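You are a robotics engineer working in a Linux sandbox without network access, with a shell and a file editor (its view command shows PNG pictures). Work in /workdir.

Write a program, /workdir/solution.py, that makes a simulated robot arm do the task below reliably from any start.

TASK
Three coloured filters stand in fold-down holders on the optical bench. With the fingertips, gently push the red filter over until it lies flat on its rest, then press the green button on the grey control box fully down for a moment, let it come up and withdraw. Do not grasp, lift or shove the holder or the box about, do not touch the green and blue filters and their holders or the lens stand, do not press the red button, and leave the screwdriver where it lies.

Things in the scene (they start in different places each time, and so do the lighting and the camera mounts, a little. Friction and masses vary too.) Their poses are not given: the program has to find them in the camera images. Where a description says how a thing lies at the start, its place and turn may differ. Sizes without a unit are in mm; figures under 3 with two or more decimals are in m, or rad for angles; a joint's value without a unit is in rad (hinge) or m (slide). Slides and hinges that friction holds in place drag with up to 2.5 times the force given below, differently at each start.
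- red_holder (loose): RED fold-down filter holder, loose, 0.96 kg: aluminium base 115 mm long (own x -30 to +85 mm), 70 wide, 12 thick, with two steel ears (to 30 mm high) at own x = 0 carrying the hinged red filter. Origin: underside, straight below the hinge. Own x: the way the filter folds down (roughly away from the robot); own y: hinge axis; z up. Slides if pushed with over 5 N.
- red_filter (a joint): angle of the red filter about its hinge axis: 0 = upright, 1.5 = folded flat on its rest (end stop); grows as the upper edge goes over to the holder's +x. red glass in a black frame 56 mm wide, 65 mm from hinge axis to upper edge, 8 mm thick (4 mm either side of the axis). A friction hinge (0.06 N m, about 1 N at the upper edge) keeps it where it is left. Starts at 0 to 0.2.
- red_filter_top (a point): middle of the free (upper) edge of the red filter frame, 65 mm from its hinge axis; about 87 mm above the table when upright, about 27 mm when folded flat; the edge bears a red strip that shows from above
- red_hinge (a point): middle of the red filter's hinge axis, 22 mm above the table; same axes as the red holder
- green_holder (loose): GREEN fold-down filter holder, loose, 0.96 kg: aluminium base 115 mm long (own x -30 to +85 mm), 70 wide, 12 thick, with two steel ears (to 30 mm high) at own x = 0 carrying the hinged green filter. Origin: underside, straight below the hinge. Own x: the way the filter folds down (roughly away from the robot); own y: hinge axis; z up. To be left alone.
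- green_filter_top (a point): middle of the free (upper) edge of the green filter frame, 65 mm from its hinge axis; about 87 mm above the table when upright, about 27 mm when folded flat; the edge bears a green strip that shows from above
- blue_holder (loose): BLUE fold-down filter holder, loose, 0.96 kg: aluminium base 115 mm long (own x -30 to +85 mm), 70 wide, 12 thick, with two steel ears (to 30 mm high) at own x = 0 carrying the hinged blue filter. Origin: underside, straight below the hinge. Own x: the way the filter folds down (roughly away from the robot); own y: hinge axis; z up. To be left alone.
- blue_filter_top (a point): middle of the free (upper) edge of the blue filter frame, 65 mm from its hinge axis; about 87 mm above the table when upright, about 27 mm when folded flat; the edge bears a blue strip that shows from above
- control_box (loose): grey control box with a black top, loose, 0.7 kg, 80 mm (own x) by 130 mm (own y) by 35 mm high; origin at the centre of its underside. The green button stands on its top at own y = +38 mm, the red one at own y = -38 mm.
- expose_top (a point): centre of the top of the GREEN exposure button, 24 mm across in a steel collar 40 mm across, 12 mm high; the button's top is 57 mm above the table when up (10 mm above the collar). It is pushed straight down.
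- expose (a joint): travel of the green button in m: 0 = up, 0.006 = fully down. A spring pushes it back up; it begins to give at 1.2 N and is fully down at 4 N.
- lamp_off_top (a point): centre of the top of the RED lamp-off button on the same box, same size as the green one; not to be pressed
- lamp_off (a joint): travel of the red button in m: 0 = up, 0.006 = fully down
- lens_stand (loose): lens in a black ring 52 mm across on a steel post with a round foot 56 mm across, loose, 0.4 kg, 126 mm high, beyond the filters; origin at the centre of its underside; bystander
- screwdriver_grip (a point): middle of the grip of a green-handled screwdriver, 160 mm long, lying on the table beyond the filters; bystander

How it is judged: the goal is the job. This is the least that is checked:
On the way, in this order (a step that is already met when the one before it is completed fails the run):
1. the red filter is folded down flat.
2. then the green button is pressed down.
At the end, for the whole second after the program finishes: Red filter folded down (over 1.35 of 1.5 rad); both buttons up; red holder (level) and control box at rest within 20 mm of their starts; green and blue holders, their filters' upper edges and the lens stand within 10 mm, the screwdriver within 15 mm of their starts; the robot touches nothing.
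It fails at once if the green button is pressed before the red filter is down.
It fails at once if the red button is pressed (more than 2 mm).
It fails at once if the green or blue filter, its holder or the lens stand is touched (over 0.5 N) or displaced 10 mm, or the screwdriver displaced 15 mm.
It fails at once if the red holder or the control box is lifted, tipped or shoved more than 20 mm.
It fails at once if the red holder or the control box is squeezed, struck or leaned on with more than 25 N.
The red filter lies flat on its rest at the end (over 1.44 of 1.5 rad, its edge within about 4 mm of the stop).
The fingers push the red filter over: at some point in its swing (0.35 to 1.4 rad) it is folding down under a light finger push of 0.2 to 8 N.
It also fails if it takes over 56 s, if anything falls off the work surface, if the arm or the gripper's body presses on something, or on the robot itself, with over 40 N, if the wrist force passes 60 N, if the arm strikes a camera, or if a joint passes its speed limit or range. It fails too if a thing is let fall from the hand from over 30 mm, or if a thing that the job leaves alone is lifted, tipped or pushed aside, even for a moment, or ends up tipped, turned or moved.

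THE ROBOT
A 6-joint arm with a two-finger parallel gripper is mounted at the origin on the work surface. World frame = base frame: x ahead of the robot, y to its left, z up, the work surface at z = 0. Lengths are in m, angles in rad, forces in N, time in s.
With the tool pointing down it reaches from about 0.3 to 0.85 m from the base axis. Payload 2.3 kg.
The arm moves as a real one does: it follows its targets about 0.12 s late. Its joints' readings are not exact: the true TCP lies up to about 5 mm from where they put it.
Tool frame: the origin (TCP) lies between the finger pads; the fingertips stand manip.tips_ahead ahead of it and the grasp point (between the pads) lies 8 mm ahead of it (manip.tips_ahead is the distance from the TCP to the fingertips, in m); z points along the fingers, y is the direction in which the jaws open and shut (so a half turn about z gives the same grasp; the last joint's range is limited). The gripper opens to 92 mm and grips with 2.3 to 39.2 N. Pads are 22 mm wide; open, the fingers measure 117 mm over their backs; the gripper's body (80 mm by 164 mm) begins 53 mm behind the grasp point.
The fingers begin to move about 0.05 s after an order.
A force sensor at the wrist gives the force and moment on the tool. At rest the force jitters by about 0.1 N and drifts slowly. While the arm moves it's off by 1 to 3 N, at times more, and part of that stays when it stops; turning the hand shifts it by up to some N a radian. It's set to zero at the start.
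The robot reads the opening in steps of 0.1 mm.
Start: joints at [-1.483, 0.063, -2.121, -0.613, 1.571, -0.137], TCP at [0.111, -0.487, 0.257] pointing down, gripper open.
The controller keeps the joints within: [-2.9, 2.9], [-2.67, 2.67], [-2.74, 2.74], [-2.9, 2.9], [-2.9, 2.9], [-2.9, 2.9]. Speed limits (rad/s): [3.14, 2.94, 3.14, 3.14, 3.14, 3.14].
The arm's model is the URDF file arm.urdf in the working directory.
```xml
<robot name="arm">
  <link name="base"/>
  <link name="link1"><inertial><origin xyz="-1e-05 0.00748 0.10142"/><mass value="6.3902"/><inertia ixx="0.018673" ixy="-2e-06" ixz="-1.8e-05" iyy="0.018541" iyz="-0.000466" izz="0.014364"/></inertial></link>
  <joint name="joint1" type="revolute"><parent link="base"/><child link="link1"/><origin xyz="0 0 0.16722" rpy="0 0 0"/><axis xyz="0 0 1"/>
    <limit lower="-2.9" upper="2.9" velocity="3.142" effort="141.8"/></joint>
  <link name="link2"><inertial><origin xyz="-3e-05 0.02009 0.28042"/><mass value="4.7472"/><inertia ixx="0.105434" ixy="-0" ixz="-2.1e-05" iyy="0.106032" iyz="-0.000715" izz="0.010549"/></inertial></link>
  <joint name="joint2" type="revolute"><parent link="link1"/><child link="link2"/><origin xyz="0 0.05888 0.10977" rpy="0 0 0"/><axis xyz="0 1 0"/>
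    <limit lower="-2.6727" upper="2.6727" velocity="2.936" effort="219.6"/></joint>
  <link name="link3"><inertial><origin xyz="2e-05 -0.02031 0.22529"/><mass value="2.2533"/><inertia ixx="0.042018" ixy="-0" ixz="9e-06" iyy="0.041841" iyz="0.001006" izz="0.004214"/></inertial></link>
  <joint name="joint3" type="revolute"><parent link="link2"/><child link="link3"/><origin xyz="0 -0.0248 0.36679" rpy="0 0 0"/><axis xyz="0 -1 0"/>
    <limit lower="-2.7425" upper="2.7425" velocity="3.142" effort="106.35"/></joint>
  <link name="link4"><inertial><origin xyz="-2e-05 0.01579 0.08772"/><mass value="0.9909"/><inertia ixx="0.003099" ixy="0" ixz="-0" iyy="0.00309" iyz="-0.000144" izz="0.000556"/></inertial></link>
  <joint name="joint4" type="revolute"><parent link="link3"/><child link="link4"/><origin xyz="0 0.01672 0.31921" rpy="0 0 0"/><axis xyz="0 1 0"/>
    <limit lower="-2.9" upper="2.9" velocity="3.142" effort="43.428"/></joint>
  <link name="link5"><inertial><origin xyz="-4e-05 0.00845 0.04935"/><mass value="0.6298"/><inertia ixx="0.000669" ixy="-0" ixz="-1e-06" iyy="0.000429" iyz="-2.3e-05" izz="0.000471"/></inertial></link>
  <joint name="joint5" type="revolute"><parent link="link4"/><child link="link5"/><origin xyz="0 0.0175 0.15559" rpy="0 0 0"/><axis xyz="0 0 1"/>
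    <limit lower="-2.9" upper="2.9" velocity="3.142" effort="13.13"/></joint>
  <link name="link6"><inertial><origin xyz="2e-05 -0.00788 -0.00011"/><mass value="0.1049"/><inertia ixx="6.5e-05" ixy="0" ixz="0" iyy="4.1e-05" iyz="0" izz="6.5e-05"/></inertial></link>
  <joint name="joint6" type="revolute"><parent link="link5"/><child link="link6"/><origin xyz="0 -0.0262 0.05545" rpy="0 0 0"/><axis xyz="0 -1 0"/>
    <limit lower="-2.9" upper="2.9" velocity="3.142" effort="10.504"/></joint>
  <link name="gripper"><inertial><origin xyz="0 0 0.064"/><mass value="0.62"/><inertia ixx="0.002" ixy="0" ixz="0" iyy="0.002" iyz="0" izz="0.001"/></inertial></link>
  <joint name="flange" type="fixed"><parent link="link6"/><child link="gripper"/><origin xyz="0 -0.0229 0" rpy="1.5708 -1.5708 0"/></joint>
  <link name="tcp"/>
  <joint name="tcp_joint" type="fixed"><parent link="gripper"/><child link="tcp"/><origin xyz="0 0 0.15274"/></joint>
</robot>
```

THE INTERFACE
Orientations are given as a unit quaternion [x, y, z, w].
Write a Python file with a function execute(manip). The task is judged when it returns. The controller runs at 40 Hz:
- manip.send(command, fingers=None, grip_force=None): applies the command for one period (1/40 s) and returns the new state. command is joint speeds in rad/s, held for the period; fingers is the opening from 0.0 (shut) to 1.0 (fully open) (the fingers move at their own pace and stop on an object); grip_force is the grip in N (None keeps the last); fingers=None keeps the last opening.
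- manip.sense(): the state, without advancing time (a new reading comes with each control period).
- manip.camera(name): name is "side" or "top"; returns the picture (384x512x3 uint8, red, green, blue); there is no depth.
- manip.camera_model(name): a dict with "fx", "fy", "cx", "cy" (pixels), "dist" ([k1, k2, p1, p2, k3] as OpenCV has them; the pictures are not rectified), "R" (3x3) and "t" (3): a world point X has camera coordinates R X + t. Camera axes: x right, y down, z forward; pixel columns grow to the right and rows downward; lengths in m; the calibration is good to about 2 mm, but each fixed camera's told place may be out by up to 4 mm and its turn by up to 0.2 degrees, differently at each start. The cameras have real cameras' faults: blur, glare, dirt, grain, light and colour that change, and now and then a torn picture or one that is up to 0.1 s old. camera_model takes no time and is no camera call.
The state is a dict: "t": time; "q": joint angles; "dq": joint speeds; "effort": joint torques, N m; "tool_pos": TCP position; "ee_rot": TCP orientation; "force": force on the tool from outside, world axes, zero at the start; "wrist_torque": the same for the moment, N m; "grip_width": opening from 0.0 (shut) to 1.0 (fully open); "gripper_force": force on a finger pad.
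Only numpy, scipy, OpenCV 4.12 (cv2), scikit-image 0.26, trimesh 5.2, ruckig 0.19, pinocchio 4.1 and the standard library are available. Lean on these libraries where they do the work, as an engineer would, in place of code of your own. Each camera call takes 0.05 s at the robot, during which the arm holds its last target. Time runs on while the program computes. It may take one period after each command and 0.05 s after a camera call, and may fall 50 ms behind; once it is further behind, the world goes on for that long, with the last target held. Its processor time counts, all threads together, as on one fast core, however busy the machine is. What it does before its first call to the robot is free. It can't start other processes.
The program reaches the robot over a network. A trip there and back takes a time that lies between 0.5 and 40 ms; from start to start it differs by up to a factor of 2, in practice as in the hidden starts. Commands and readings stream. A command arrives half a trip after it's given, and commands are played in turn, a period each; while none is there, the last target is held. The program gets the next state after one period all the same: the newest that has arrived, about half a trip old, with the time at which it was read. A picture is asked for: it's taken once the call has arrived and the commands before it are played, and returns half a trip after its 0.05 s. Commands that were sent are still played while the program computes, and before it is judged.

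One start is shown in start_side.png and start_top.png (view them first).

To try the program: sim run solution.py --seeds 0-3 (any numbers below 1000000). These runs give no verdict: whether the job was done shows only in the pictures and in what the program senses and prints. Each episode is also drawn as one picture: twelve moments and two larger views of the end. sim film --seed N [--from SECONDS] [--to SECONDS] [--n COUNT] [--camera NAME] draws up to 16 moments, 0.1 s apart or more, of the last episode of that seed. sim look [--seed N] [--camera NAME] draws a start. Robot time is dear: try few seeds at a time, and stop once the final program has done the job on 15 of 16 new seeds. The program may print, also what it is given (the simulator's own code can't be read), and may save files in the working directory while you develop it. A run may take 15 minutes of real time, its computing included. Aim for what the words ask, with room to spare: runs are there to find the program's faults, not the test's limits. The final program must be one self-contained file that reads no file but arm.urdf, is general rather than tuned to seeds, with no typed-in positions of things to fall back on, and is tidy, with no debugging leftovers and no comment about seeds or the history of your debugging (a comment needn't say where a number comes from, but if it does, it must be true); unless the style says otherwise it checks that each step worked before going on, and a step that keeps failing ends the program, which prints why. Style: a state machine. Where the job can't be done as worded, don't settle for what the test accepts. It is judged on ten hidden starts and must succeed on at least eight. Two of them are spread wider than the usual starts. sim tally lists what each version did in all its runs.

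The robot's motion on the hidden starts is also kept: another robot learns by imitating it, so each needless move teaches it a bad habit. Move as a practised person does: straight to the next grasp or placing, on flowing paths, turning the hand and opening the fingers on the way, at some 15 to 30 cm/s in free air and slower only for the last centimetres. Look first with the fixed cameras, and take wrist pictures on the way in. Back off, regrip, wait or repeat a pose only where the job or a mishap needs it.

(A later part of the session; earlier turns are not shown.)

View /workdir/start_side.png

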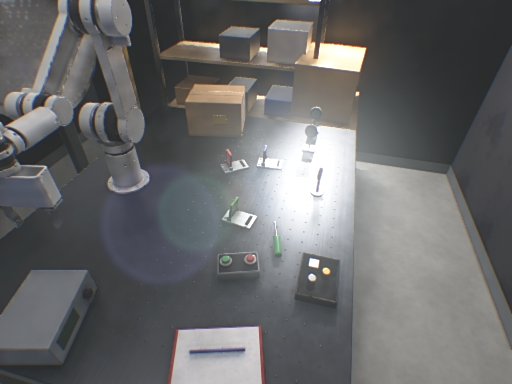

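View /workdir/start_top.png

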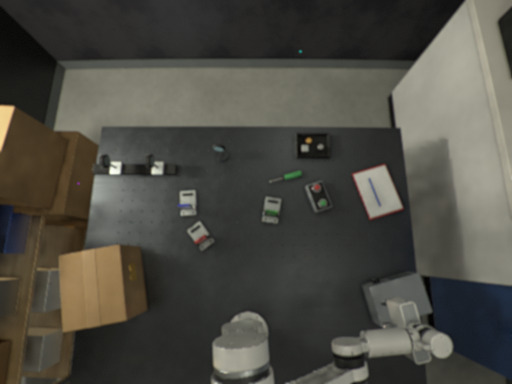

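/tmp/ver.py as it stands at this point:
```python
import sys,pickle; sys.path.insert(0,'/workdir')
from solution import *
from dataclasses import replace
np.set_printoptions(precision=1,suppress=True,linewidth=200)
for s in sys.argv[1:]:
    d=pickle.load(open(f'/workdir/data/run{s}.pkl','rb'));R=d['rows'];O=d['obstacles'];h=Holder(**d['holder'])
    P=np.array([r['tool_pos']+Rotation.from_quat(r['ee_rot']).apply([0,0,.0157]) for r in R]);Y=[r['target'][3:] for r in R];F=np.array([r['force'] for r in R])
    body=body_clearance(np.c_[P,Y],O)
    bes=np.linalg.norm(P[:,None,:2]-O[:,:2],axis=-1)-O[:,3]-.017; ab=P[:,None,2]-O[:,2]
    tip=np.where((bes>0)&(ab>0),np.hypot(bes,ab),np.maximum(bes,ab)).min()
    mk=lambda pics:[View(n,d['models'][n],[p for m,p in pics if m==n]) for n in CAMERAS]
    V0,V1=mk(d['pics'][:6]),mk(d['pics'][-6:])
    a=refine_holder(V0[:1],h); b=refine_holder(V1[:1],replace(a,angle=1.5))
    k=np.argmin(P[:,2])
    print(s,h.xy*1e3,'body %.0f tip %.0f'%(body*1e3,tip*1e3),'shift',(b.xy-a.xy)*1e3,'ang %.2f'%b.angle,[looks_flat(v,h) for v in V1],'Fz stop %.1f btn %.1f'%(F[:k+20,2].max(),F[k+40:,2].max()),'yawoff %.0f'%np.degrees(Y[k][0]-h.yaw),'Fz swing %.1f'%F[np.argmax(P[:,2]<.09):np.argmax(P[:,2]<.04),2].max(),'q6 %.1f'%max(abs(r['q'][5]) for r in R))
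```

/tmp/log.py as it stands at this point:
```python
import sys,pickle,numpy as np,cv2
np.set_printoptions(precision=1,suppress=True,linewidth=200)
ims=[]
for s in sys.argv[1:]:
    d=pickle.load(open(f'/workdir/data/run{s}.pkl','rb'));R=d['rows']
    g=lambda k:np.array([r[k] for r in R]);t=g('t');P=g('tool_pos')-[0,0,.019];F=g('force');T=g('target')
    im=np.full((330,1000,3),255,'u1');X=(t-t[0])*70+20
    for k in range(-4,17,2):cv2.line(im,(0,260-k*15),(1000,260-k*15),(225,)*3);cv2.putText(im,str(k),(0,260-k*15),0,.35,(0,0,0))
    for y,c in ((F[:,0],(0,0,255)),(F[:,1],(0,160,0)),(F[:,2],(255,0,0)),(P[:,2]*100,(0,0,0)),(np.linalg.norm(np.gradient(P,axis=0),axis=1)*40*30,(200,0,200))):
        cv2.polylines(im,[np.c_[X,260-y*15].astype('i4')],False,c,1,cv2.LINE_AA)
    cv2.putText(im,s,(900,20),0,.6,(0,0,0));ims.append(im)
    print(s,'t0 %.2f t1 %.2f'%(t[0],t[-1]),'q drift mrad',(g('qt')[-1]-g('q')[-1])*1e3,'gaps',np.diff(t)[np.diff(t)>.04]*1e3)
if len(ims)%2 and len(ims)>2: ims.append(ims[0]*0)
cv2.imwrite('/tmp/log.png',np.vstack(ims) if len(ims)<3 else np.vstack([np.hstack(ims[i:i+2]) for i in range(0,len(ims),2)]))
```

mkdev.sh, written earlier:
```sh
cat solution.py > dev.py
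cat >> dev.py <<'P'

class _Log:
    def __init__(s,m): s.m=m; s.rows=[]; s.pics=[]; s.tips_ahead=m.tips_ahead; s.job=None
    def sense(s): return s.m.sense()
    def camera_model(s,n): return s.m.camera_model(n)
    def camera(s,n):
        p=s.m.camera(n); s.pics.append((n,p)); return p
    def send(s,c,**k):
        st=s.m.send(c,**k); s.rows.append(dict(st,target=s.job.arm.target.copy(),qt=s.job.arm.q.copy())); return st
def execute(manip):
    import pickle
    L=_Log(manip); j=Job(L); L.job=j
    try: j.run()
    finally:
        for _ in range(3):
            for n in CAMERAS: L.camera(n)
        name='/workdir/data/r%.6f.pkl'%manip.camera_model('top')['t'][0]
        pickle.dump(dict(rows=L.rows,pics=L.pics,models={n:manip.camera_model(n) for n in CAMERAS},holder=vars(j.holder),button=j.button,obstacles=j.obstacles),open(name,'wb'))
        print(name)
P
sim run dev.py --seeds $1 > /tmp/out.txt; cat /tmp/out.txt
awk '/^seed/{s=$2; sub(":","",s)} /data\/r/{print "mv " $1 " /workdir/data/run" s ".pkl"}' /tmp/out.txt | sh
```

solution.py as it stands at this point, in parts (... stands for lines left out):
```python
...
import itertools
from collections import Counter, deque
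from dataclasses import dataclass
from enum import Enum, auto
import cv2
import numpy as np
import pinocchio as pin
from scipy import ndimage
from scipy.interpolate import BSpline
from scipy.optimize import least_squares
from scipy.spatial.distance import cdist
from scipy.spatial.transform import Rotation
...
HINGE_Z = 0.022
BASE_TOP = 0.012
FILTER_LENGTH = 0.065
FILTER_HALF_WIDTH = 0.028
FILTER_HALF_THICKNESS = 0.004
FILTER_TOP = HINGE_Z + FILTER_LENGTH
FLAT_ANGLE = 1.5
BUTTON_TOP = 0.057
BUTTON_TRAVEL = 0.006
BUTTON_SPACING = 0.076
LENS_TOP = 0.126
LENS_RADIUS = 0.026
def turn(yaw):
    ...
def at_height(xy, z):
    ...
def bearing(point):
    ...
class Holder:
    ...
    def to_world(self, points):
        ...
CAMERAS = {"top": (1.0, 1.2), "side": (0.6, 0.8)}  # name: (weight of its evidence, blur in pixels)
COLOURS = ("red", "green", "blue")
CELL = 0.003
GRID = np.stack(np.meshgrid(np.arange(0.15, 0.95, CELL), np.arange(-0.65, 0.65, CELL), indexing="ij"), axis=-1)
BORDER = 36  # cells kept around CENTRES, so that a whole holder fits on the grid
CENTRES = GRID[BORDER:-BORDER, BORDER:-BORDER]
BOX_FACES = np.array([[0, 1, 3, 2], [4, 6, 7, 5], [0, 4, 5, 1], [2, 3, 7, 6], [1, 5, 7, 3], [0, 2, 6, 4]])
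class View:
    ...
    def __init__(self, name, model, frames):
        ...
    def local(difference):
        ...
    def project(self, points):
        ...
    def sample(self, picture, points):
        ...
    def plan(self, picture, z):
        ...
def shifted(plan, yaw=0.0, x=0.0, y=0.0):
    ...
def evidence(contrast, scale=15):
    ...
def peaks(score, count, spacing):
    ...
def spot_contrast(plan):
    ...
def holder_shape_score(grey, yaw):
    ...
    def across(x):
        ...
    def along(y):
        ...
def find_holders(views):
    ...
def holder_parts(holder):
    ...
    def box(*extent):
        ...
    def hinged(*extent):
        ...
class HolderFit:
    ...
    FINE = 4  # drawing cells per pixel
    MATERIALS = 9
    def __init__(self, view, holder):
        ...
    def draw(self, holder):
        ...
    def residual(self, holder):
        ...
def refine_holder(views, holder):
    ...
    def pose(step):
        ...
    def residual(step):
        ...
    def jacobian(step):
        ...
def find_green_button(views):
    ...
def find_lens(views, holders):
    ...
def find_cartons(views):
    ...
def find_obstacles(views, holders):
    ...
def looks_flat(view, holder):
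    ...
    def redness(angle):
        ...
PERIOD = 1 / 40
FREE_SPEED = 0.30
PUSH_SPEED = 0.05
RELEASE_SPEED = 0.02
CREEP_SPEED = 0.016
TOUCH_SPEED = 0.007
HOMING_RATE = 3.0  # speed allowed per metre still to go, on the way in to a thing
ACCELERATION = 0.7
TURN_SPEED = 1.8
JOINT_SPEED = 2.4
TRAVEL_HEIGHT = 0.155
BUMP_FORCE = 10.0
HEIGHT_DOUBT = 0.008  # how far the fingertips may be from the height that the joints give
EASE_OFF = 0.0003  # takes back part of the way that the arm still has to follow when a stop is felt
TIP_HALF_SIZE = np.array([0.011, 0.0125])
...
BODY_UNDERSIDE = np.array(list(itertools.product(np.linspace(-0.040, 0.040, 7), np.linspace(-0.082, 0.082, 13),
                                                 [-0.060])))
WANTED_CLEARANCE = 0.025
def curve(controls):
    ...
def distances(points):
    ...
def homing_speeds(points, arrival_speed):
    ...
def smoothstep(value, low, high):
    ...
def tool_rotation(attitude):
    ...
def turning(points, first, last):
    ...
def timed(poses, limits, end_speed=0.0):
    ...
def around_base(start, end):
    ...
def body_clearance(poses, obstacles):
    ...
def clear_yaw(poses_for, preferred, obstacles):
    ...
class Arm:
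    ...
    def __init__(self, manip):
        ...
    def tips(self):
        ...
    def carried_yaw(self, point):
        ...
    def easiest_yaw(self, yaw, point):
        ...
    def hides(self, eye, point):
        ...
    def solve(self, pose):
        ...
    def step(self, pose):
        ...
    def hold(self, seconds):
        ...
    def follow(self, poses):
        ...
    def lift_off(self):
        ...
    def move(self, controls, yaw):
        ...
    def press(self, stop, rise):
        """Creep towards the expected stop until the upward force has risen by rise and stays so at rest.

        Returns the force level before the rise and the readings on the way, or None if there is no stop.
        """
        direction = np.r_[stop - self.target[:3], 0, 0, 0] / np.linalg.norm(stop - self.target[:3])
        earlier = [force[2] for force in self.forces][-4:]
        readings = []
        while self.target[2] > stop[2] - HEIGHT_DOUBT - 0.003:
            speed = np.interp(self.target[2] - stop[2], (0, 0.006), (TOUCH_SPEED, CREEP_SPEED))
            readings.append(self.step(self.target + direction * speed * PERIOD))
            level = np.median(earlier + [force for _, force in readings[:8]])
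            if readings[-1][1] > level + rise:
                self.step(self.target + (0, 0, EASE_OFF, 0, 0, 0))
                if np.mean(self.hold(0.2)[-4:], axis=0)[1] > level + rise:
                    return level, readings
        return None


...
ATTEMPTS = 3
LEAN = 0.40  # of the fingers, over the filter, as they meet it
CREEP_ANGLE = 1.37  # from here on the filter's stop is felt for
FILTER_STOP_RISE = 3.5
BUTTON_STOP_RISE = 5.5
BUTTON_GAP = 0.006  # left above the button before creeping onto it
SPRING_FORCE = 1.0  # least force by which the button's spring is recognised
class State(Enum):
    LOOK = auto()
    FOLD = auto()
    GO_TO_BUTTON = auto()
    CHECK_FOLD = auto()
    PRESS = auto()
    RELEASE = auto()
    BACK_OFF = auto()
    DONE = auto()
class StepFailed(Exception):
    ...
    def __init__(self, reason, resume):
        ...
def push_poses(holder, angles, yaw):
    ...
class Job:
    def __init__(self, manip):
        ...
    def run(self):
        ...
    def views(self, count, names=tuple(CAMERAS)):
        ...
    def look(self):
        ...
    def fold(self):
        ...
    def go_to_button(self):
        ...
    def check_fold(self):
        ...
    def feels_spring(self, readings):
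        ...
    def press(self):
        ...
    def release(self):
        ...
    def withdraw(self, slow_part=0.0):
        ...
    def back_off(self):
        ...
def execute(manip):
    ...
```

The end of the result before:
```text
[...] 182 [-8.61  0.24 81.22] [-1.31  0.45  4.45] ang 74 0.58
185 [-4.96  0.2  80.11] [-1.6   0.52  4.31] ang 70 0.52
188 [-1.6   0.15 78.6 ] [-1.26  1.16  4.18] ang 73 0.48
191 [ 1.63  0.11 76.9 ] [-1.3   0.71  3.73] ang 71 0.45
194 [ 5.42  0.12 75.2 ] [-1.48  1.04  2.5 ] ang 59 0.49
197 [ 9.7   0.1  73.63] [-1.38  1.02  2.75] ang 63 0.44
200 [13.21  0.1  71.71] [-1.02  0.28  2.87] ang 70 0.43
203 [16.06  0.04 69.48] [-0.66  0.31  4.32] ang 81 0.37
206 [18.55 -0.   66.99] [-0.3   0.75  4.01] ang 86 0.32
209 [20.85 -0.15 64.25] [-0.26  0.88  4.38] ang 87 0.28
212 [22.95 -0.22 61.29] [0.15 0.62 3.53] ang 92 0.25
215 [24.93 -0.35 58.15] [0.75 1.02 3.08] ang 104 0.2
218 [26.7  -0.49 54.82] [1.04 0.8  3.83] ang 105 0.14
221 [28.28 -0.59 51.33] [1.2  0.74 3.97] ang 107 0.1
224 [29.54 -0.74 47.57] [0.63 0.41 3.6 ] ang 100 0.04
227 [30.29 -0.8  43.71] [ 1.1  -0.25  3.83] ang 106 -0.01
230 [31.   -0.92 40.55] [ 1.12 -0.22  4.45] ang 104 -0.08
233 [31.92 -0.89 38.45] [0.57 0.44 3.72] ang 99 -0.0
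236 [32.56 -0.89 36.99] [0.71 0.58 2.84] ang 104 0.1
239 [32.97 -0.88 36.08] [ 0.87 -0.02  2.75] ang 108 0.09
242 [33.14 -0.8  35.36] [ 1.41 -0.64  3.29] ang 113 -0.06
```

```bash
cd /workdir; for s in 1 21 26 31; do sh mkdev.sh $s; done; python3 /tmp/ver.py 1 21 26 31; python3 /tmp/log.py 1 21 26 31
cat solution.py > fault.py; cat >> fault.py <<'E'

_f=find_green_button; _n=[0]
def find_green_button(v):
    b=_f(v); _n[0]+=1
    return b+(0.0,0.0) if _n[0]>1 else b+(0.0,0.026)
E
sim run fault.py --seeds 0
```

View /tmp/log.png

```text
seed 1: ran (14.53 s, 0.53 s of it while the program computed)
  peaks (forces smoothed over 0.04 s; joint_speed as a share of its limit): {'wrist_N': 9.7, 'joint_speed': 0.36}
  printed:
    Done: the red filter is flat and the green button was pressed and released.
    offset -3.6 stop 47.7 ['top']
    /workdir/data/r-0.004908.pkl
seed 1 drawn, picture: /workdir/pics/film_36_1.png
1 run
seed 21: ran (15.54 s, 0.35 s of it while the program computed)
  peaks (forces smoothed over 0.04 s; joint_speed as a share of its limit): {'wrist_N': 12.06, 'joint_speed': 0.26}
  printed:
    Done: the red filter is flat and the green button was pressed and released.
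    offset -3.4 stop 48.1 ['top']
    /workdir/data/r0.056677.pkl
seed 21 drawn, picture: /workdir/pics/film_37_21.png
1 run
seed 26: ran (15.27 s, 0.25 s of it while the program computed)
  peaks (forces smoothed over 0.04 s; joint_speed as a share of its limit): {'wrist_N': 9.93, 'joint_speed': 0.34}
  printed:
    Done: the red filter is flat and the green button was pressed and released.
    offset -3.8 stop 47.8 ['top']
    /workdir/data/r-0.035746.pkl
seed 26 drawn, picture: /workdir/pics/film_38_26.png
1 run
seed 31: ran (15.99 s, 0.62 s of it while the program computed)
  peaks (forces smoothed over 0.04 s; joint_speed as a share of its limit): {'wrist_N': 12.81, 'joint_speed': 0.3}
  printed:
    Done: the red filter is flat and the green button was pressed and released.
    offset -3.1 stop 47.9 ['top']
    /workdir/data/r0.015803.pkl
seed 31 drawn, picture: /workdir/pics/film_39_31.png
1 run
1 [485.5 113.8] body 28 tip 63 shift [-1.5 -0.2] ang 1.43 [True, None] Fz stop 8.2 btn 9.1 yawoff -48 Fz swing 3.0 q6 1.1
21 [565.1 266.3] body 31 tip 60 shift [-0.4 -0.3] ang 1.51 [True, True] Fz stop 6.3 btn 11.6 yawoff 0 Fz swing 4.0 q6 0.9
26 [618.4 167.5] body 25 tip 48 shift [-0.6 -0.2] ang 1.72 [True, True] Fz stop 7.8 btn 9.6 yawoff 0 Fz swing 3.3 q6 0.3
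31 [578.  304.4] body 33 tip 68 shift [-0.2 -0.1] ang 1.55 [True, None] Fz stop 6.0 btn 11.9 yawoff 0 Fz swing 2.9 q6 0.7
1 t0 0.88 t1 12.91 q drift mrad [-0.   1.2  1.2  1.1  0.2 -0. ] gaps [75.]
21 t0 0.69 t1 13.93 q drift mrad [ 0.1  1.5  1.2  1.3  0.2 -0. ] gaps [83.3]
26 t0 0.59 t1 13.65 q drift mrad [-0.   1.2  1.1  1.1  0.1  0. ] gaps [83.3]
31 t0 0.92 t1 14.32 q drift mrad [0.  1.5 1.  1.4 0.1 0. ] gaps [75.]
seed 0: ran (23.34 s, 0.77 s of it while the program computed)
  peaks (forces smoothed over 0.04 s; joint_speed as a share of its limit): {'wrist_N': 8.27, 'joint_speed': 0.29}
  printed:
    PRESS failed: pressed on something that does not give like the button
    Done: the red filter is flat and the green button was pressed and released.
seed 0 drawn, picture: /workdir/pics/film_40_0.png
1 run
```

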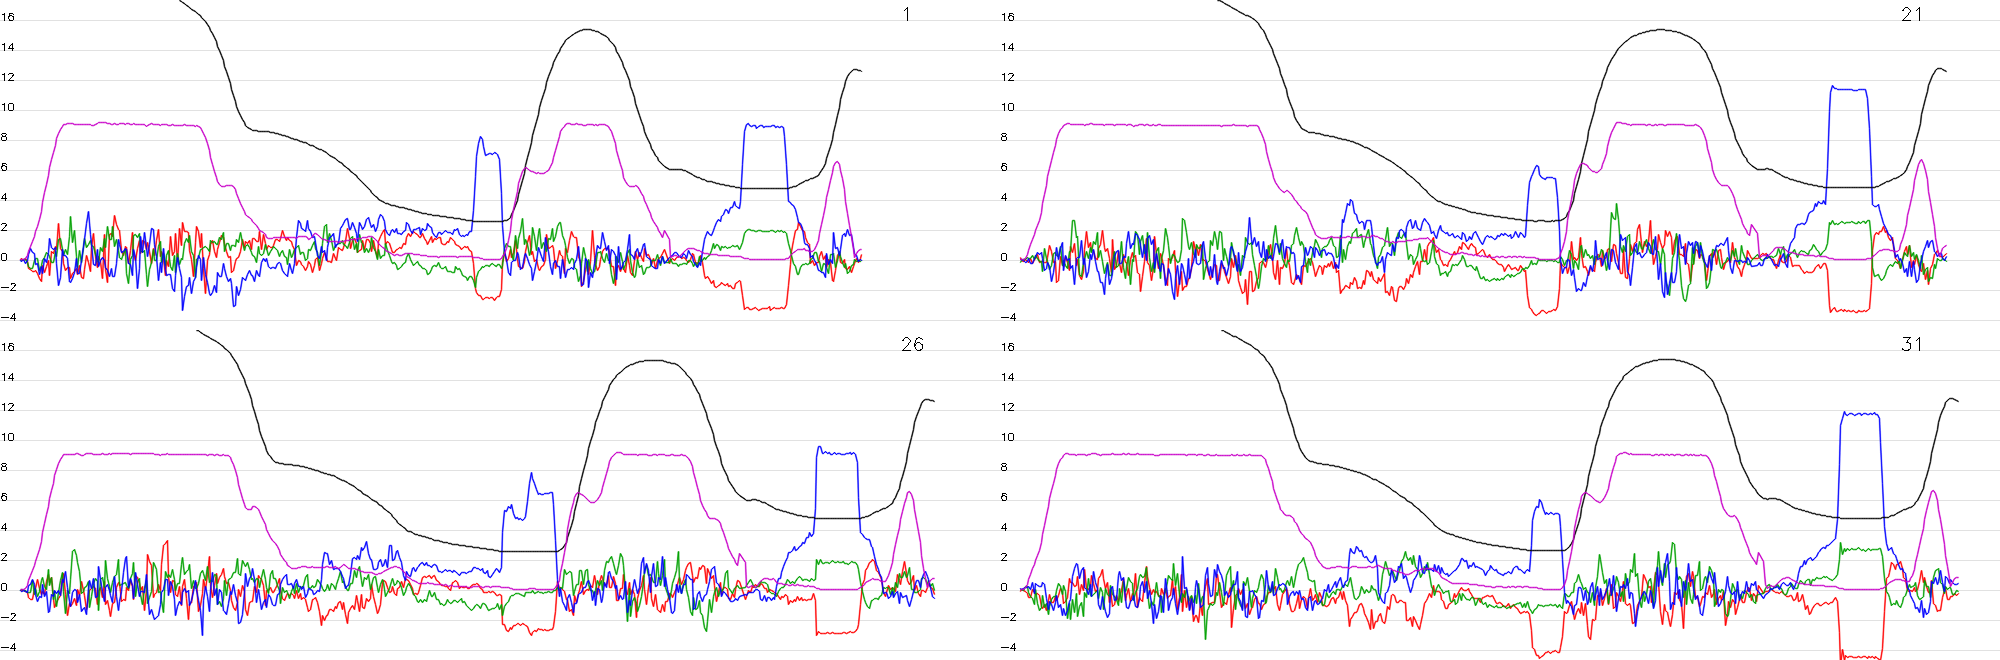

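```bash
cd /workdir; python3 - <<'E'
s=open('solution.py').read()
s=s.replace("axis=0)[1] > level + rise:","axis=0)[1] > level + 0.8 * rise:").replace("has risen by rise and stays so at rest.","has risen by rise and stays up at rest.")
open('solution.py','w').write(s)
from solution import *
class M:
    tips_ahead=.019
    def sense(s): return dict(q=np.array([-1.483,.063,-2.121,-.613,1.571,-.137]),tool_pos=np.array([.111,-.487,.257]),ee_rot=np.array([.782,-.6233,0,0]),force=np.zeros(3))
    def send(s,v,**k):
        a=s.j.arm; pin.framesForwardKinematics(a.model,a.data,a.q); T=a.data.oMf[a.frame]
        st=dict(tool_pos=T.translation.copy(),ee_rot=Rotation.from_matrix(T.rotation).as_quat(),force=np.zeros(3))
        tip=T.translation+T.rotation[:,2]*.019; s.err=max(s.err,np.linalg.norm(tip-a.target[:3])); s.v=max(s.v,abs(v).max()); s.q=np.maximum(s.q,abs(a.q)); s.z4=min(s.z4,a.data.oMi[4].translation[2])
        st['force'][2]=max(0,(.029 if not s.j.folded else .051)-tip[2])*15000
        return st
import solution
cy=solution.clear_yaw
for x,y in [(.34,0),(.34,.4),(.36,-.2),(.66,0),(.66,.3),(.64,.4),(.66,-.2)]:
    m=M();m.err=m.v=0;m.q=np.zeros(6);m.z4=9
    for yaw in (-.7,0,.7):
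      for off in (-1.5,0,1.5):
        solution.clear_yaw=lambda f,p,o:p+off
        j=Job(m);m.j=j;j.holder=Holder(np.array([x,y]),yaw);j.button=np.array([x+.03,-.42]);j.fold();j.go_to_button()
    print(x,y,'err mm %.1f vmax %.2f z4 %.2f'%(m.err*1e3,m.v,m.z4),m.q.round(2))
E
awk 'length>120' solution.py; sed -n '/^# -* moving/,$p' solution.py
```

```text
# ------------------------------------------------------------------ moving
# A pose is the fingertips' x, y, z and an attitude: the hand's yaw when pointing down, and the
# x and y of a rotation vector that leans it from there.

PERIOD = 1 / 40
FREE_SPEED = 0.30
PUSH_SPEED = 0.05
RELEASE_SPEED = 0.02
CREEP_SPEED = 0.016
TOUCH_SPEED = 0.007
HOMING_RATE = 3.0  # speed allowed per metre still to go, on the way in to a thing
ACCELERATION = 0.7
TURN_SPEED = 1.8
JOINT_SPEED = 2.4
TRAVEL_HEIGHT = 0.155
BUMP_FORCE = 10.0
HEIGHT_DOUBT = 0.008  # how far the fingertips may be from the height that the joints give
EASE_OFF = 0.0003  # takes back part of the way that the arm still has to follow when a stop is felt
TIP_HALF_SIZE = np.array([0.011, 0.0125])
# Points on the underside of the gripper's body, in tool axes from the fingertips, with 4 mm to spare.
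BODY_UNDERSIDE = np.array(list(itertools.product(np.linspace(-0.040, 0.040, 7), np.linspace(-0.082, 0.082, 13),
                                                 [-0.060])))
WANTED_CLEARANCE = 0.025


def curve(controls):
    """A smooth line from the first control point to the last, rounding off those between."""
    degree = min(3, len(controls) - 1)
    knots = np.r_[[0] * degree, np.linspace(0, 1, len(controls) - degree + 1), [1] * degree]
    return BSpline(knots, np.array(controls), degree)(np.linspace(0, 1, 300))


def distances(points):
    """Length of a line up to each of its points."""
    return np.r_[0, np.cumsum(np.linalg.norm(np.diff(points[:, :3], axis=0), axis=1))]


def homing_speeds(points, arrival_speed):
    """Speed limits that are high in free air and fall off over the last centimetres."""
    along = distances(points)
    return np.minimum(FREE_SPEED, arrival_speed + HOMING_RATE * (along[-1] - along))


def smoothstep(value, low, high):
    share = np.clip((value - low) / (high - low), 0, 1)
    return share ** 2 * (3 - 2 * share)


def tool_rotation(attitude):
    yaw, lean_x, lean_y = (float(a) for a in attitude)
    return pin.exp3(np.array([lean_x, lean_y, 0.0])) @ pin.rpy.rpyToMatrix(np.pi, 0.0, yaw)


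def turning(points, first, last):
    """Poses on a line whose attitude goes smoothly from first to last over its middle."""
    along = distances(points)
    return np.hstack([points, first + np.outer(smoothstep(along / along[-1], 0.15, 0.85), last - first)])


def timed(poses, limits, end_speed=0.0):
    """Poses, one a period, along a line of poses with a speed limit at each."""
    along = distances(poses)
    slope = np.gradient(poses, along, axis=0)
    bend = np.linalg.norm(np.gradient(slope[:, :3], along, axis=0), axis=1)
    speed = np.minimum.reduce([limits, np.sqrt(ACCELERATION / (bend + 1e-6)),
                               TURN_SPEED / (np.linalg.norm(slope[:, 3:], axis=1) + 1e-6)])
    speed[0], speed[-1] = 0.0, end_speed
    # One rise and one fall of speed, each within the acceleration limit.
    gain = 2 * ACCELERATION * along
    squared = np.minimum(gain + np.minimum.accumulate(speed ** 2 - gain),
                         np.minimum.accumulate((speed ** 2 + gain)[::-1])[::-1] - gain)
    speed = np.sqrt(np.maximum(squared, 0))
    peak = np.argmax(speed - 0.01 * np.abs(along - along[-1] / 2))
    speed = np.r_[np.minimum.accumulate(speed[peak::-1])[:0:-1], np.minimum.accumulate(speed[peak:])]
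    times = np.r_[0, np.cumsum(2 * np.diff(along) / (speed[:-1] + speed[1:]))]
    ticks = np.arange(-2 * PERIOD, times[-1] + (0 if end_speed else 3 * PERIOD), PERIOD)
    poses = np.column_stack([np.interp(ticks, times, column) for column in poses.T])
    return ndimage.uniform_filter1d(poses, 3, axis=0, mode="nearest")[1:-1]


def around_base(start, end):
    """Control points between start and end for a sweep about the robot's base axis."""
    first, last = (np.array([np.hypot(*p[:2]), bearing(p), p[2]]) for p in (start, end))
    between = (first + share * (last - first) for share in (0.3, 0.6, 0.85))
    return [np.array([r * np.cos(angle), r * np.sin(angle), z]) for r, angle, z in between]


def body_clearance(poses, obstacles):
    """Least distance between the underside of the gripper's body and the obstacles in these poses."""
    underside = np.concatenate([pose[:3] + BODY_UNDERSIDE @ tool_rotation(pose[3:]).T for pose in poses])
    beside = cdist(underside[:, :2], obstacles[:, :2]) - obstacles[:, 3]
    above = underside[:, 2:] - obstacles[:, 2]
    return np.where((beside > 0) & (above > 0), np.hypot(beside, above), np.maximum(beside, above)).min()


def clear_yaw(poses_for, preferred, obstacles):
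    """The yaw nearest to the preferred one that leaves the gripper's body room in poses_for(yaw)."""
    best, best_merit = preferred, -np.inf
    for offset in sorted(np.radians(np.arange(-90, 91, 6)), key=abs):
        room = min(body_clearance(poses_for(preferred + offset), obstacles), WANTED_CLEARANCE)
        merit = room - 0.008 * abs(offset)
        if merit > best_merit:
            best, best_merit = preferred + offset, merit
        if room == WANTED_CLEARANCE:
            break
    return best


class Arm:
    """Streams poses to the robot, with the fingers shut."""

    def __init__(self, manip):
        self.manip = manip
        self.model = pin.buildModelFromUrdf("arm.urdf")
        self.data = self.model.createData()
        self.frame = self.model.getFrameId("tcp")
        self.state = manip.sense()
        self.q = np.array(self.state["q"])
        heading = Rotation.from_quat(self.state["ee_rot"]).apply([1, 0, 0])
        self.target = np.r_[self.tips, bearing(heading), 0.0, 0.0]
        self.forces = deque([self.state["force"]] * 8, maxlen=8)

    @property
    def tips(self):
        return self.state["tool_pos"] + Rotation.from_quat(self.state["ee_rot"]).apply([0, 0, self.manip.tips_ahead])

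    def carried_yaw(self, point):
        """The yaw that the hand would have at point if its last joint did not turn."""
        return self.target[3] + bearing(point) - bearing(self.target)

    def easiest_yaw(self, yaw, point):
        """Of yaw and its half turns, the one that keeps the last joint's turn short and within range."""
        middle = (self.carried_yaw(point) + bearing(point)) / 2
        return yaw + np.pi * np.rint((middle - yaw) / np.pi)

    def hides(self, eye, point):
        """Whether the arm or the hand may be in the line of sight from eye to point."""
        pin.forwardKinematics(self.model, self.data, self.q)
        joints = np.array([placement.translation for placement in self.data.oMi])
        links = np.linspace(joints[:-1], joints[1:], 8).reshape(-1, 3)
        body = self.target[:3] + at_height(np.outer((-0.05, 0.05), turn(self.target[3])[:, 1]), 0.09)
        offsets = np.vstack([links, body, self.target[:3] + (0, 0, 0.06)]) - point
        sight = (eye - point) / np.linalg.norm(eye - point)
        return np.linalg.norm(offsets - np.outer(np.maximum(offsets @ sight, 0), sight), axis=1).min() < 0.075

    def solve(self, pose):
        rotation = tool_rotation(pose[3:])
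        position = pose[:3] - rotation[:, 2] * self.manip.tips_ahead
        q = self.q.copy()
        for _ in range(3):
            jacobian = pin.computeFrameJacobian(self.model, self.data, q, self.frame, pin.LOCAL_WORLD_ALIGNED)
            now = pin.updateFramePlacement(self.model, self.data, self.frame)
            error = np.r_[position - now.translation, pin.log3(rotation @ now.rotation.T)]
            q += np.linalg.solve(jacobian.T @ jacobian + 1e-5 * np.eye(6), jacobian.T @ error)
        return np.clip(q, self.model.lowerPositionLimit + 0.03, self.model.upperPositionLimit - 0.03)

    def step(self, pose):
        """Command one period; returns the fingertips' height and the upward force on them."""
        speeds = (self.solve(pose) - self.q) / PERIOD
        speeds /= max(1.0, np.abs(speeds).max() / JOINT_SPEED)
        self.q += speeds * PERIOD
        self.target = np.array(pose)
        self.state = self.manip.send(speeds, fingers=0.0, grip_force=15.0)
        self.forces.append(self.state["force"])
        return self.tips[2], self.state["force"][2]

    def hold(self, seconds):
        return [self.step(self.target) for _ in range(round(seconds / PERIOD))]

    def follow(self, poses):
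        """Play the poses; stop and return False if the hand bumps into something."""
        for pose in poses:
            self.step(pose)
            sizes = np.linalg.norm(self.forces, axis=1)
            if sizes[-2:].mean() - sizes[:4].mean() > BUMP_FORCE:
                return False
        return True

    def lift_off(self):
        """First control points of a move: the present target, and straight up from it if it is low."""
        x, y, z = self.target[:3]
        heights = np.linspace(z, TRAVEL_HEIGHT, 3) if z < TRAVEL_HEIGHT - 0.01 else [z]
        return [np.array([x, y, height]) for height in heights]

    def move(self, controls, yaw):
        """Travel by the control points and come to rest at the last, pointing down; False on a bump."""
        poses = turning(curve(controls), self.target[3:], np.array([yaw, 0.0, 0.0]))
        return self.follow(timed(poses, homing_speeds(poses, PUSH_SPEED)))

    def press(self, stop, rise):
        """Creep towards the expected stop until the upward force has risen by rise and stays up at rest.

        Returns the force level before the rise and the readings on the way, or None if there is no stop.
        """
        direction = np.r_[stop - self.target[:3], 0, 0, 0] / np.linalg.norm(stop - self.target[:3])
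        earlier = [force[2] for force in self.forces][-4:]
        readings = []
        while self.target[2] > stop[2] - HEIGHT_DOUBT - 0.003:
            speed = np.interp(self.target[2] - stop[2], (0, 0.006), (TOUCH_SPEED, CREEP_SPEED))
            readings.append(self.step(self.target + direction * speed * PERIOD))
            level = np.median(earlier + [force for _, force in readings[:8]])
            if readings[-1][1] > level + rise:
                self.step(self.target + (0, 0, EASE_OFF, 0, 0, 0))
                if np.mean(self.hold(0.2)[-4:], axis=0)[1] > level + 0.8 * rise:
                    return level, readings
        return None


# ------------------------------------------------------------------ the job

ATTEMPTS = 3
LEAN = 0.40  # of the fingers, over the filter, as they meet it
CREEP_ANGLE = 1.37  # from here on the filter's stop is felt for
FILTER_STOP_RISE = 3.5
BUTTON_STOP_RISE = 5.5
BUTTON_GAP = 0.006  # left above the button before creeping onto it
SPRING_FORCE = 1.0  # least force by which the button's spring is recognised


class State(Enum):
    LOOK = auto()
    FOLD = auto()
    GO_TO_BUTTON = auto()
    CHECK_FOLD = auto()
    PRESS = auto()
    RELEASE = auto()
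    BACK_OFF = auto()
    DONE = auto()


class StepFailed(Exception):
    """A step did not work; the machine goes on from the state `resume`."""

    def __init__(self, reason, resume):
        super().__init__(reason)
        self.resume = resume


def push_poses(holder, angles, yaw):
    """Poses that keep the fingertips' leading edge on the filter's back at these angles.

    A stiff hinge can take more force than the holder needs to slide. So the fingers first lean over
    the upper edge, where the lever is longest, and all the way they slide in towards the hinge: both
    slant the push downwards and press the holder onto the bench. They come upright as the filter
    goes down, which keeps the gripper's body high.
    """
    lean = LEAN * (1 - smoothstep(angles, 0.35, CREEP_ANGLE))
    lead = TIP_HALF_SIZE @ np.abs(turn(yaw - holder.yaw)[0])
    r = 0.047 + 0.008 * np.exp(-2 * angles)
    x = r * np.sin(angles) - FILTER_HALF_THICKNESS * np.cos(angles) - lead * np.cos(lean)
    z = HINGE_Z + r * np.cos(angles) + FILTER_HALF_THICKNESS * np.sin(angles) + lead * np.sin(lean)
    points = holder.to_world(np.column_stack([x, np.zeros_like(x), z]))
    return np.column_stack([points, np.full_like(x, yaw), np.outer(lean, turn(holder.yaw)[:, 1])])


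class Job:
    def __init__(self, manip):
        self.manip = manip
        self.arm = Arm(manip)
        self.home = self.arm.target.copy()
        self.holder = self.button = self.obstacles = None
        self.folded = False
        self.height_offset = 0.0  # fingertip height by the joints less the true one, felt on the flat filter
        self.free_force = self.stop_height = None  # felt on the way down onto the button

    def run(self):
        steps = {State.LOOK: self.look, State.FOLD: self.fold, State.GO_TO_BUTTON: self.go_to_button,
                 State.CHECK_FOLD: self.check_fold, State.PRESS: self.press, State.RELEASE: self.release,
                 State.BACK_OFF: self.back_off}
        failures = Counter()
        state = State.LOOK
        while state is not State.DONE:
            try:
                state = steps[state]()
            except StepFailed as failure:
                print(f"{state.name} failed: {failure}")
                state = failure.resume
                failures[state] += 1
                if failures[state] >= ATTEMPTS:
                    self.withdraw()
                    print(f"Giving up after {ATTEMPTS} attempts: {failure}")
                    return
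        print("Done: the red filter is flat and the green button was pressed and released.")

    def views(self, count, names=tuple(CAMERAS)):
        frames = {name: [] for name in names}
        for _, name in itertools.product(range(count), names):
            frames[name].append(self.manip.camera(name))
        return [View(name, self.manip.camera_model(name), frames[name]) for name in names]

    def look(self):
        """Find the green button and, unless its filter is down, the red holder and what stands near."""
        views = self.views(3)
        self.button = find_green_button(views)
        if self.button is None:
            raise StepFailed("cannot see the buttons", State.LOOK)
        if self.folded:
            return State.GO_TO_BUTTON
        if self.holder is None or not looks_flat(views[0], self.holder):
            holders = find_holders(views)
            if holders is None:
                raise StepFailed("cannot see the red filter", State.LOOK)
            self.holder = refine_holder(views, holders["red"])
            self.obstacles = find_obstacles(views, holders)
        return State.FOLD

    def fold(self):
        """Swoop in behind the filter, push it round its hinge and feel for its stop."""
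        arm, holder = self.arm, self.holder
        swing = np.linspace(-0.6, FLAT_ANGLE, 10)
        yaw = clear_yaw(lambda yaw: push_poses(holder, swing, yaw), holder.yaw, self.obstacles)
        yaw = arm.easiest_yaw(yaw, holder.xy)
        arc = push_poses(holder, np.linspace(-0.25, CREEP_ANGLE, 100), yaw)
        seat = push_poses(holder, np.array([FLAT_ANGLE]), yaw)[0, :3]

        way_up = arm.lift_off()
        behind = holder.to_world([(-0.075, 0, TRAVEL_HEIGHT), (-0.065, 0, arc[0, 2] + 0.008)])
        way_in = curve([*way_up, *around_base(way_up[-1], behind[0]), *behind, arc[0, :3]])[:-1]
        poses = np.vstack([turning(way_in, arm.target[3:], arc[0, 3:]), arc])
        limits = np.r_[homing_speeds(way_in, PUSH_SPEED), np.minimum(homing_speeds(arc, CREEP_SPEED), PUSH_SPEED)]
        if not arm.follow(timed(poses, limits, CREEP_SPEED)):
            raise StepFailed("met too much resistance", State.BACK_OFF)

        if arm.press(seat, FILTER_STOP_RISE) is None:
            raise StepFailed("did not feel the filter's stop", State.BACK_OFF)
        self.height_offset = arm.tips[2] - seat[2]
        if self.height_offset > HEIGHT_DOUBT:
            raise StepFailed("the filter stopped short of its rest", State.BACK_OFF)
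        self.folded = True
        return State.GO_TO_BUTTON

    def go_to_button(self):
        """Hop over the other things to just above the green button."""
        arm = self.arm
        hover = at_height(self.button, BUTTON_TOP + self.height_offset + BUTTON_GAP)
        yaw = clear_yaw(lambda yaw: [np.r_[self.button, BUTTON_TOP - BUTTON_TRAVEL, yaw, 0, 0]],
                        arm.carried_yaw(hover), self.obstacles)
        way_down = np.linspace(at_height(self.button, TRAVEL_HEIGHT), hover, 3)
        if not arm.move([*arm.lift_off(), *way_down], arm.easiest_yaw(yaw, hover)):
            raise StepFailed("bumped into something on the way to the button", State.BACK_OFF)
        return State.CHECK_FOLD

    def check_fold(self):
        """Before touching the button, ask a camera that the arm does not block whether the filter is down."""
        glass = self.holder.to_world([0.046, 0, HINGE_Z])
        for name in CAMERAS:
            model = self.manip.camera_model(name)
            if self.arm.hides(-model["R"].T @ model["t"], glass):
                continue
            if looks_flat(*self.views(1, [name]), self.holder) is False:
                if looks_flat(*self.views(3, [name]), self.holder) is False:
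                    self.folded = False
                    raise StepFailed("the red filter is seen to be still up", State.BACK_OFF)
            break
        return State.PRESS

    def feels_spring(self, readings):
        """Whether the button's spring bore on the fingertips in the middle of its travel."""
        forces = [force for z, force in readings if 0.001 < z - self.stop_height < BUTTON_TRAVEL - 0.002]
        return bool(forces) and np.mean(forces) > self.free_force + SPRING_FORCE

    def press(self):
        """Push the button down onto its stop and hold it there for a moment."""
        arm = self.arm
        felt = arm.press(at_height(self.button, BUTTON_TOP - BUTTON_TRAVEL + self.height_offset), BUTTON_STOP_RISE)
        if felt is None:
            raise StepFailed("did not feel the button", State.BACK_OFF)
        self.free_force, readings = felt
        self.stop_height = arm.tips[2]
        if not self.feels_spring(readings):
            raise StepFailed("pressed on something that does not give like the button", State.BACK_OFF)
        arm.hold(0.2)
        return State.RELEASE

    def release(self):
        """Let the button come up under the fingertips and carry on upwards."""
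        if not self.feels_spring(self.withdraw(BUTTON_TRAVEL + 0.002)):
            raise StepFailed("the button did not come up", State.GO_TO_BUTTON)
        return State.DONE

    def withdraw(self, slow_part=0.0):
        """Go straight up, clear of everything; returns the readings on the way."""
        arm = self.arm
        if arm.target[2] > TRAVEL_HEIGHT - 0.04:
            return []
        poses = np.linspace(arm.target, np.r_[arm.target[:2], TRAVEL_HEIGHT - 0.03, arm.target[3:]], 100)
        limits = np.where(distances(poses) < slow_part, RELEASE_SPEED, FREE_SPEED)
        return [arm.step(pose) for pose in timed(poses, limits)] + arm.hold(0.15)

    def back_off(self):
        """Swing out of the cameras' way for a new look."""
        arm, home = self.arm, self.home[:3]
        way_up = arm.lift_off()
        if not arm.move([*way_up, *around_base(way_up[-1], home), home], self.home[3]):
            raise StepFailed("bumped into something while backing off", State.BACK_OFF)
        return State.LOOK


def execute(manip):
    Job(manip).run()
Traceback (most recent call last):
  File "<stdin>", line 21, in <module>
  File "/workdir/solution.py", line 660, in go_to_button
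    raise StepFailed("bumped into something on the way to the button", State.BACK_OFF)
solution.StepFailed: bumped into something on the way to the button
```

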